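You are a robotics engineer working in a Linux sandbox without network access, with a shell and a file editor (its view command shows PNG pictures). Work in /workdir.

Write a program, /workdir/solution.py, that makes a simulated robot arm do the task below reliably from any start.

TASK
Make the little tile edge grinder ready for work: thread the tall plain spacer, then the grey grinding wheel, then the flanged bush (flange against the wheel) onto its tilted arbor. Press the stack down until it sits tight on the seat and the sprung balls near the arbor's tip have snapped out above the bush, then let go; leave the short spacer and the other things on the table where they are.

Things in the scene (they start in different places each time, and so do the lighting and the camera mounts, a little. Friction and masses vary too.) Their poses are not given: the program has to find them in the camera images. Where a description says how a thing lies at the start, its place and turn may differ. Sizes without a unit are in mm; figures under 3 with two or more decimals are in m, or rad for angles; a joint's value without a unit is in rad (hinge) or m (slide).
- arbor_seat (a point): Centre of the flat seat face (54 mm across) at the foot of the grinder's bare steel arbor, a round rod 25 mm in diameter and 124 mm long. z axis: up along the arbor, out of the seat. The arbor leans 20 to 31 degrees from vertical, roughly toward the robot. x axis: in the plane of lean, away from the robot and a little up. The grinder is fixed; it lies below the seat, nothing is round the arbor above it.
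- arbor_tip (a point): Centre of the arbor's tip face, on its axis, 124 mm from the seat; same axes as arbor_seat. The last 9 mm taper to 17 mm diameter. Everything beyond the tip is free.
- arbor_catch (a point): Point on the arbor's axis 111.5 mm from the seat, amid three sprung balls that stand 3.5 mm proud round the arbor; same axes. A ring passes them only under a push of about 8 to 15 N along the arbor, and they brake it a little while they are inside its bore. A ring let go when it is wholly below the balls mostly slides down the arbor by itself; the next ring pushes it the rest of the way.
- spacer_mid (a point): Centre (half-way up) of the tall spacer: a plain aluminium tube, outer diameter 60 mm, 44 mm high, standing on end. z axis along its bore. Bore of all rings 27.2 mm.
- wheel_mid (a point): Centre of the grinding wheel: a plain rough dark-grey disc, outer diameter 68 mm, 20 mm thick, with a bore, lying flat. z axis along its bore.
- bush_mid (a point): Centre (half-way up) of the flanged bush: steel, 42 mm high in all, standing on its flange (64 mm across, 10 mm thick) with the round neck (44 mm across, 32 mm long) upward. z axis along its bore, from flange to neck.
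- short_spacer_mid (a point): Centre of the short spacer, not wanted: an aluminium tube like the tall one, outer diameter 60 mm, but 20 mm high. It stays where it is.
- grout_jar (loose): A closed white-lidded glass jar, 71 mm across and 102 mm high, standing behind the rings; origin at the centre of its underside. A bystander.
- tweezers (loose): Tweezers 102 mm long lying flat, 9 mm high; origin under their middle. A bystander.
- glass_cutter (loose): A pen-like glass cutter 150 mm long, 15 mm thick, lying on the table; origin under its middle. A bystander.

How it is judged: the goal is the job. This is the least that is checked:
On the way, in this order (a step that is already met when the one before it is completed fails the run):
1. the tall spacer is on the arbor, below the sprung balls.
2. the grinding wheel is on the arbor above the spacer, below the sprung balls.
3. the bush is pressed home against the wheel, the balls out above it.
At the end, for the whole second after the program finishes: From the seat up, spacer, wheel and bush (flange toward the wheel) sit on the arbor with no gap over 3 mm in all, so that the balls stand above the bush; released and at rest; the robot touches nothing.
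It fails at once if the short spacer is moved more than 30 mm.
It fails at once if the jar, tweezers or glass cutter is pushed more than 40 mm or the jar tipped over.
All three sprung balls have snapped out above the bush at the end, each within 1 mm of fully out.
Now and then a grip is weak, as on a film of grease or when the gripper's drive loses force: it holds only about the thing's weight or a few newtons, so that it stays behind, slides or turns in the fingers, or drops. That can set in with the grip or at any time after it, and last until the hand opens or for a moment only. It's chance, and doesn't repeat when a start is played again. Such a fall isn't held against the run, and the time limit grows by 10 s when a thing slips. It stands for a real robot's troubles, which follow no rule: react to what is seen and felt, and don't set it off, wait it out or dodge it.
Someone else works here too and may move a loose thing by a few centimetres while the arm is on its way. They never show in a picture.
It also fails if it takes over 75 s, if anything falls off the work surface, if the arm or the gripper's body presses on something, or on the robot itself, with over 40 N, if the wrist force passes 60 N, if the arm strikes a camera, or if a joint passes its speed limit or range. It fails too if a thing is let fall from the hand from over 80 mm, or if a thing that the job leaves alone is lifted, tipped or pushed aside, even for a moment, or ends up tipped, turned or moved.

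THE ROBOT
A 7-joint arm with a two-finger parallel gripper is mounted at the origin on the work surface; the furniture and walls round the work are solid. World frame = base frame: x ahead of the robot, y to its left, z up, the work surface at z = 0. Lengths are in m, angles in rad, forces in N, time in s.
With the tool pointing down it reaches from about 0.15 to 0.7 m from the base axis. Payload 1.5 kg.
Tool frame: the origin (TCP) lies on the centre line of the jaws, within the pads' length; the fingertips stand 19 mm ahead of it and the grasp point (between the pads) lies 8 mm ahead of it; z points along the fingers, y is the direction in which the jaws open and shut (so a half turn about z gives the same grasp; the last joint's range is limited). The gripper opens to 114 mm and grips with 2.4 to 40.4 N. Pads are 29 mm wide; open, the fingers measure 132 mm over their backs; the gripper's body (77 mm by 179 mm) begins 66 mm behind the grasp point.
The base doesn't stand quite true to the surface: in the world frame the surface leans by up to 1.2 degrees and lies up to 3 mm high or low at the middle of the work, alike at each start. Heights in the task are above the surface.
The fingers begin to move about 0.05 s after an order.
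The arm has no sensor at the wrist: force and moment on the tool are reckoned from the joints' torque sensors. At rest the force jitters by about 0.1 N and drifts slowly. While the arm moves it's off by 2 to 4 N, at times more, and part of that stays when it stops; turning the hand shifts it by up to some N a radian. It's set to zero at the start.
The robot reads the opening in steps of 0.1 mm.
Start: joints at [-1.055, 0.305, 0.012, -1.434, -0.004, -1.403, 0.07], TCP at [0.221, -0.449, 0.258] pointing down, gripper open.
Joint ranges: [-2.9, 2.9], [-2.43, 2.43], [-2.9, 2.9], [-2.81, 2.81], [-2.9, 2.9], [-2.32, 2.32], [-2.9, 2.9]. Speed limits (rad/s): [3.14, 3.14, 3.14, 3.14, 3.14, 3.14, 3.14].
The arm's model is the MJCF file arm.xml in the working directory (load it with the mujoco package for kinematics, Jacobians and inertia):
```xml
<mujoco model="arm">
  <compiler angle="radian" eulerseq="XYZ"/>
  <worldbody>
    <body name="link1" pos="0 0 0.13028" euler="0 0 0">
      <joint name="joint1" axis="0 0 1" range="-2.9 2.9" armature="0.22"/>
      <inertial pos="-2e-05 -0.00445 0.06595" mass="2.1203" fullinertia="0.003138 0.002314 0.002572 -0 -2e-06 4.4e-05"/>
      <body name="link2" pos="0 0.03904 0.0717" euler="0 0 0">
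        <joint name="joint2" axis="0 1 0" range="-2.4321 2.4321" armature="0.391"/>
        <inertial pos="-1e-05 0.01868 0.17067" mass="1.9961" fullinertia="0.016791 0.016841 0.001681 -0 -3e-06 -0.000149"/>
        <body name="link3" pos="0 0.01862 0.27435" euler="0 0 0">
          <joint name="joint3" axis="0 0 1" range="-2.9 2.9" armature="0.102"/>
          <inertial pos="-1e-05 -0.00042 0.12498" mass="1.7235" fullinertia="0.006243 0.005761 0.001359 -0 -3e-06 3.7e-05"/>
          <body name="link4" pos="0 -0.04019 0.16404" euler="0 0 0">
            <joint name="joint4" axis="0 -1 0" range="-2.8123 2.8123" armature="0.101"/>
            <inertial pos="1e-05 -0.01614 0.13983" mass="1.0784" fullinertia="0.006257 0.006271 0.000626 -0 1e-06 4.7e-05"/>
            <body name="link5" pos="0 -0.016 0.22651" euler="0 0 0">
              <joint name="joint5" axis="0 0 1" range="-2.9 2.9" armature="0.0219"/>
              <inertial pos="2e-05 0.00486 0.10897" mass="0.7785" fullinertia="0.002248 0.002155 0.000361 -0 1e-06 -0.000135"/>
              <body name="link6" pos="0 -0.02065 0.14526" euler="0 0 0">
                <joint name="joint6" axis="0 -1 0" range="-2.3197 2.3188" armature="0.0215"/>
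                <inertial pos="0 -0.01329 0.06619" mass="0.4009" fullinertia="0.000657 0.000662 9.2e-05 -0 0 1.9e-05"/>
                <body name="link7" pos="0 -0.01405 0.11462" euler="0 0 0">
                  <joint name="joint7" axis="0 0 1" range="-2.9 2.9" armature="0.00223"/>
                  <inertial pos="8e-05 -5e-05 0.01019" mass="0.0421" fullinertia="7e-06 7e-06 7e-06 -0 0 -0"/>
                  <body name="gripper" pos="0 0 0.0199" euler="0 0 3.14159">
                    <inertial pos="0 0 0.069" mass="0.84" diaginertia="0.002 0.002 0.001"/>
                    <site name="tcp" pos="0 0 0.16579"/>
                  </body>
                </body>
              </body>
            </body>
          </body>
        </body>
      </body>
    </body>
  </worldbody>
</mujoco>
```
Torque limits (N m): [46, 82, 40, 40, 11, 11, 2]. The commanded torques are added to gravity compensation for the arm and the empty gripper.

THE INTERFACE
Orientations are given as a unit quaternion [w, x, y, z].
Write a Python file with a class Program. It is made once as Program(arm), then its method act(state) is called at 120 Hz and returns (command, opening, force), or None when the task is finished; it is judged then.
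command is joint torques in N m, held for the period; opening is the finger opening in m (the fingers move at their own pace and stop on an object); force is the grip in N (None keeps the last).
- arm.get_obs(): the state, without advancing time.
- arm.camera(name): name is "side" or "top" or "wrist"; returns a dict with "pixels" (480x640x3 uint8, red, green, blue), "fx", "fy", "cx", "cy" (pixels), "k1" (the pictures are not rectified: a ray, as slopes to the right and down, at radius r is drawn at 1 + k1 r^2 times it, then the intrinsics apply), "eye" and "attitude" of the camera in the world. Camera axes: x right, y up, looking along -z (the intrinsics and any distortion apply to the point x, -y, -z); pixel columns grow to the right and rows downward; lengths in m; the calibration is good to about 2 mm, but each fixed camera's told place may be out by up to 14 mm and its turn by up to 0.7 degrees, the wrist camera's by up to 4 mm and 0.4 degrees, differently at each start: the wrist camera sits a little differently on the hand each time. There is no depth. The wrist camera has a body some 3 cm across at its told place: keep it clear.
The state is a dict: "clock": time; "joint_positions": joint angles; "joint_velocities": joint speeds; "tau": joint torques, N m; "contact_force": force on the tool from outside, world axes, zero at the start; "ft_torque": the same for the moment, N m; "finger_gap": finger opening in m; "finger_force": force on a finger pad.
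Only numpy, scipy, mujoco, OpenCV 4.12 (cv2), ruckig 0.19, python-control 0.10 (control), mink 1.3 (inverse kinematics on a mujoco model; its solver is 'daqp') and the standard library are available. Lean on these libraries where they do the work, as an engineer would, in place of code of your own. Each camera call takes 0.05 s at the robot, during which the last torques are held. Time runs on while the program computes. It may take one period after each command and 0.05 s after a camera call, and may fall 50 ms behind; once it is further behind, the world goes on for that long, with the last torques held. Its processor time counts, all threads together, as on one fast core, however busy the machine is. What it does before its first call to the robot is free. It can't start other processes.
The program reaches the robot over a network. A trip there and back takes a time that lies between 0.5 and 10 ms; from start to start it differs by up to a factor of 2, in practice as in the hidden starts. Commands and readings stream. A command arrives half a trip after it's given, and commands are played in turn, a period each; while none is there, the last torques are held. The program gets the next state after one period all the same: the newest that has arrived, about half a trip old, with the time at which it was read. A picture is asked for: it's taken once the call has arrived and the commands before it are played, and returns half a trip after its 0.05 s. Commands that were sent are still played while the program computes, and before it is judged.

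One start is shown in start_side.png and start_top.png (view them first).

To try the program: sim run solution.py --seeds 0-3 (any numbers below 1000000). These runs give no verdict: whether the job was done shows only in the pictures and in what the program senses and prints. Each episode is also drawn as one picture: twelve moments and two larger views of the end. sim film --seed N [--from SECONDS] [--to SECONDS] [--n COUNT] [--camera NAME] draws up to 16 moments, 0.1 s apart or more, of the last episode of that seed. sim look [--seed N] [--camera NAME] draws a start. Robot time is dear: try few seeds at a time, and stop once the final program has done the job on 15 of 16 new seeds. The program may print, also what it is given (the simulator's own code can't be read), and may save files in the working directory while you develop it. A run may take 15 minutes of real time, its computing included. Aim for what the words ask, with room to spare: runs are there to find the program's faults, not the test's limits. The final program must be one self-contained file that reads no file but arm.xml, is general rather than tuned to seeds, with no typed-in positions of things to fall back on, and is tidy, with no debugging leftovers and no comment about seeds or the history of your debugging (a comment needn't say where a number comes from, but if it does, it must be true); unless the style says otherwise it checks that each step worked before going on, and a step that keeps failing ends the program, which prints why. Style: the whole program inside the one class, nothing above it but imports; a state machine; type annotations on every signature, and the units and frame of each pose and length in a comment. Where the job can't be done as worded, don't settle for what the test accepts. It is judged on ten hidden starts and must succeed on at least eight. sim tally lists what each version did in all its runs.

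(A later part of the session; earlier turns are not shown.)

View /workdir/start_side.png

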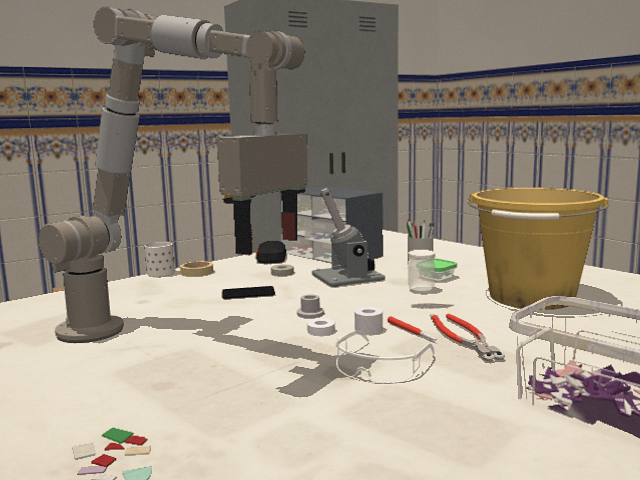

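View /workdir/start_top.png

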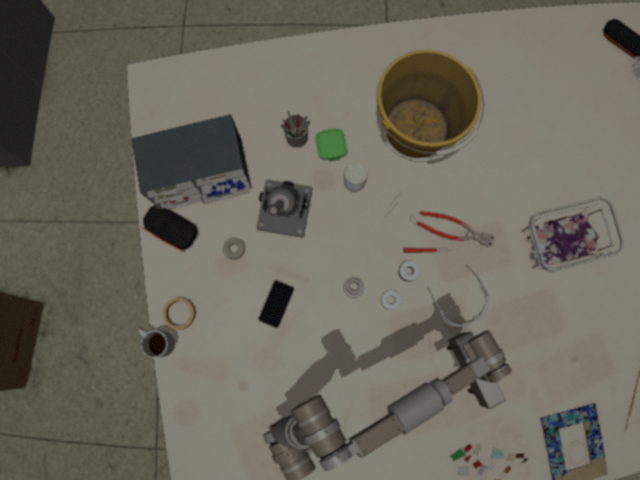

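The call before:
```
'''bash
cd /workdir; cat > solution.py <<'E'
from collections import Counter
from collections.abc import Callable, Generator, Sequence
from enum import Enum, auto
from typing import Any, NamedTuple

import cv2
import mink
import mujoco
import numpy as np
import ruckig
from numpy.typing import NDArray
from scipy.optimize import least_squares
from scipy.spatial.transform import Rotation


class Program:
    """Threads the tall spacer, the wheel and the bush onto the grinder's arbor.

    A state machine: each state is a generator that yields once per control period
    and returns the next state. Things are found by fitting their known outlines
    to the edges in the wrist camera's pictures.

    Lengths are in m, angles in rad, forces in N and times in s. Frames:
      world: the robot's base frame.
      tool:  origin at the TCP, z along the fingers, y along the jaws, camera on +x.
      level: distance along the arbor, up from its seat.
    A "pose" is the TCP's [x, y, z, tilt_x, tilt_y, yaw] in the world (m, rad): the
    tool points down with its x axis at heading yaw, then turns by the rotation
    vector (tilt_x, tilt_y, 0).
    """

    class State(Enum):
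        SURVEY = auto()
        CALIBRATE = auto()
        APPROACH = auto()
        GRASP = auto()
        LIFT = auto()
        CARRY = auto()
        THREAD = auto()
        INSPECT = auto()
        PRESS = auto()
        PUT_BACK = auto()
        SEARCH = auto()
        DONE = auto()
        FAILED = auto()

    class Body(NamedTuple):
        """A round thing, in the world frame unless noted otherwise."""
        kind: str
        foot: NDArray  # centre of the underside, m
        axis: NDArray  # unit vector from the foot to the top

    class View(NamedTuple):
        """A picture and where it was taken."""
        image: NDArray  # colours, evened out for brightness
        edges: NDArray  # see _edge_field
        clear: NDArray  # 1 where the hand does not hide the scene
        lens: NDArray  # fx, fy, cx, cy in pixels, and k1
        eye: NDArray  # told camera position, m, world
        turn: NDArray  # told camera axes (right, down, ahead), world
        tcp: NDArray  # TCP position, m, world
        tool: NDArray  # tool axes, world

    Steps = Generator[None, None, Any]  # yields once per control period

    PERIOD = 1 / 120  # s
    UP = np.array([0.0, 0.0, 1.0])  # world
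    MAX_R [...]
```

```text
0.0 State.SURVEY [ 0.22 -0.45  0.26  0.    0.   -1.11] 0 0.0
   cpu 0.58
   cpu 0.19
3.6 State.CALIBRATE [ 0.35  0.17  0.34  0.14 -0.3   0.45] [1.32 0.89 0.04 0.72 0.3  0.36 0.47] 6.7
   cpu 0.34
0.0 State.APPROACH [ 0.52  0.11  0.32  0.12 -0.41 -0.91] [222429.88  43490.07 575620.33  29115.43 290357.77  41538.66  85747.76] 1418.5
   cpu 0.09
0.0 State.GRASP [ 0.64 -0.13  0.13  0.   -0.   -1.2 ] [ 67906.76  10095.04 213806.86   2710.38  99192.46  16253.71  66412.11] 1659.3
   cpu 0.09
0.0 State.LIFT [ 0.64 -0.13  0.03  0.   -0.01 -1.2 ] [ 64501.76   9617.28 202747.07   2527.94  94729.44  15526.52  62623.18] 1461.8
   cpu 0.07
0.0 State.CARRY [ 0.64 -0.13  0.06  0.   -0.01 -1.2 ] [ 61596.37   9090.74 194669.24   2579.55  90873.43  14854.74  62832.01] 1666.9
0.0 State.THREAD [-0.05  0.6   1.53 -0.79  2.6  -4.36] [ 67899.8   10094.01 213785.03   2710.12  99182.3   16252.1   66405.3 ] 2334.6
0.0 s: the spacer turned in the fingers; going to PUT_BACK
   cpu 0.06
0.0 State.PUT_BACK [-0.05  0.6   1.53 -0.79  2.6  -4.36] [ 55845.7    8352.4  175325.84   2321.76  81454.59  13343.19  55385.67] 2093.2
0.0 State.GRASP [ 1.22  0.09  1.33 -0.83  3.   -3.11] [ 67956.64  10102.55 213963.92   2712.46  99265.5   16265.7   66460.9 ] 2500.0
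   cpu 0.09
0.0 State.LIFT [ 0.64 -0.13  0.03  0.   -0.01 -3.11] [ 67942.4   10100.48 213919.07   2711.92  99244.6   16262.34  66447.03] 2362.7
   cpu 0.06
0.0 State.CARRY [ 0.64 -0.13  0.06  0.   -0.01 -3.11] [ 61246.48   9066.46 193814.39   2549.31  89547.88  14665.07  62596.94] 1735.4
0.0 State.THREAD [-0.01 -0.61 -0.07  0.34  0.88 -1.16] [ 67928.54  10098.38 213875.32   2711.29  99224.26  16258.98  66433.46] 1636.9
0.0 s: the spacer turned in the fingers; going to PUT_BACK
   cpu 0.06
0.0 State.PUT_BACK [-0.01 -0.61 -0.07  0.34  0.88 -1.16] [ 55425.96   8191.2  176808.36   2339.09  81776.21  13362.9   55740.82] 1704.9
0.0 State.GRASP [ 0.1  -0.94 -0.03  0.19  1.28 -1.2 ] [ 67920.28  10097.1  213849.32   2710.93  99212.21  16256.96  66425.36] 1932.0
   cpu 0.09
0.0 State.LIFT [ 0.64 -0.13  0.03  0.   -0.01 -1.2 ] [ 67909.53  10095.46 213815.54   2710.49  99196.51  16254.36  66414.82] 1924.8
   cpu 0.06
0.0 State.CARRY [ 0.64 -0.13  0.06  0.   -0.01 -1.2 ] [ 57202.81   8391.54 183359.98   2373.51  85117.65  13942.83  62138.59] 1573.5
0.0 State.THREAD [-0.05  0.6   1.53 -0.79  2.6  -4.36] [ 67955.74  10102.42 213961.07   2712.43  99264.17  16265.49  66460.02] 2380.9
0.0 s: the spacer turned in the fingers; going to PUT_BACK
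   cpu 0.06
0.0 State.PUT_BACK [-0.05  0.6   1.53 -0.79  2.6  -4.36] [ 54817.26   8301.21 172100.55   2193.18  81882.91  13422.33  55571.07] 1831.3
0.0 State.GRASP [ 1.08  0.31  1.33 -1.42  2.78 -3.11] [ 67948.02  10101.3  213936.78   2712.14  99252.86  16263.68  66452.5 ] 2635.2
   cpu 0.08
0.0 State.LIFT [ 0.64 -0.13  0.03  0.   -0.01 -3.11] [ 67933.91  10099.2  213892.28   2711.54  99232.13  16260.29  66438.73] 2503.2
   cpu 0.05
0.0 State.CARRY [ 0.64 -0.13  0.06  0.   -0.01 -3.11] [ 61614.77   9093.45 194727.58   2580.3   90900.43  14859.01  62850.75] 1721.0
0.0 State.THREAD [-0.05  0.6   1.53 -0.79  2.6  -4.36] [ 67920.31  10097.11 213849.42   2710.93  99212.26  16256.96  66425.39] 2444.9
0.0 s: giving up: the spacer turned in the fingers
   cpu 0.05
0.0 State.FAILED [-0.05  0.6   1.53 -0.79  2.6  -4.36] [ 55828.35   8297.31 175448.02   2300.01  81560.23  13366.14  55560.82] 2408.1
{'jar': array([271.3 , 395.53,   6.28]), 'spacer': array([ 642.39, -129.81,   -0.73]), 'bush': array([497.87, 306.31,  -2.67]), 'wheel': array([ 473.45, -113.57,   -3.02]), 'short spacer': array([ 461.82, -270.49,   -3.4 ]), 'arbor': array([601.47, 131.82, 142.04])} [ 2.92 -2.14  0.96  3.35  0.59  1.97] [13.63  0.19 -9.46]
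0.0 State.LIFT [ 0.64 -0.13  0.03  0.   -0.01 -3.11] [ 65388.34   9578.92 208273.36   2633.56  94765.67  15520.14  65127.66] 2519.1
   cpu 0.06
0.0 State.CARRY [ 0.64 -0.13  0.06  0.   -0.01 -3.11] [ 65316.01   9568.24 208046.03   2630.52  94668.59  15504.48  64257.87] 1512.8
0.0 State.THREAD [-0.05  0.6   1.53 -0.79  2.6  -4.36] [ 65429.09   9582.94 208428.41   2634.5   94858.86  15535.75  65151.05] 2315.1
0.0 s: giving up: the spacer turned in the fingers
   cpu 0.05
0.0 State.FAILED [-0.05  0.6   1.53 -0.79  2.6  -4.36] [ 65141.44   9542.79 207489.97   2623.48  94415.52  15462.97  64086.14] 2088.2
{'jar': array([271.3 , 395.53,   6.28]), 'spacer': array([ 642.39, -129.81,   -0.73]), 'bush': array([497.87, 306.31,  -2.67]), 'wheel': array([ 473.45, -113.57,   -3.02]), 'short spacer': array([ 461.82, -270.49,   -3.4 ]), 'arbor': array([601.47, 131.82, 142.04])} [ 2.92 -2.14  0.96  3.35  0.59  1.97] [13.63  0.19 -9.46]
WARNING: Nan, Inf or huge value in QACC at DOF 0. The simulation is unstable. Time = 4.2150.

WARNING: Nan, Inf or huge value in QACC at DOF 0. The simulation is unstable. Time = 4.1417.
```

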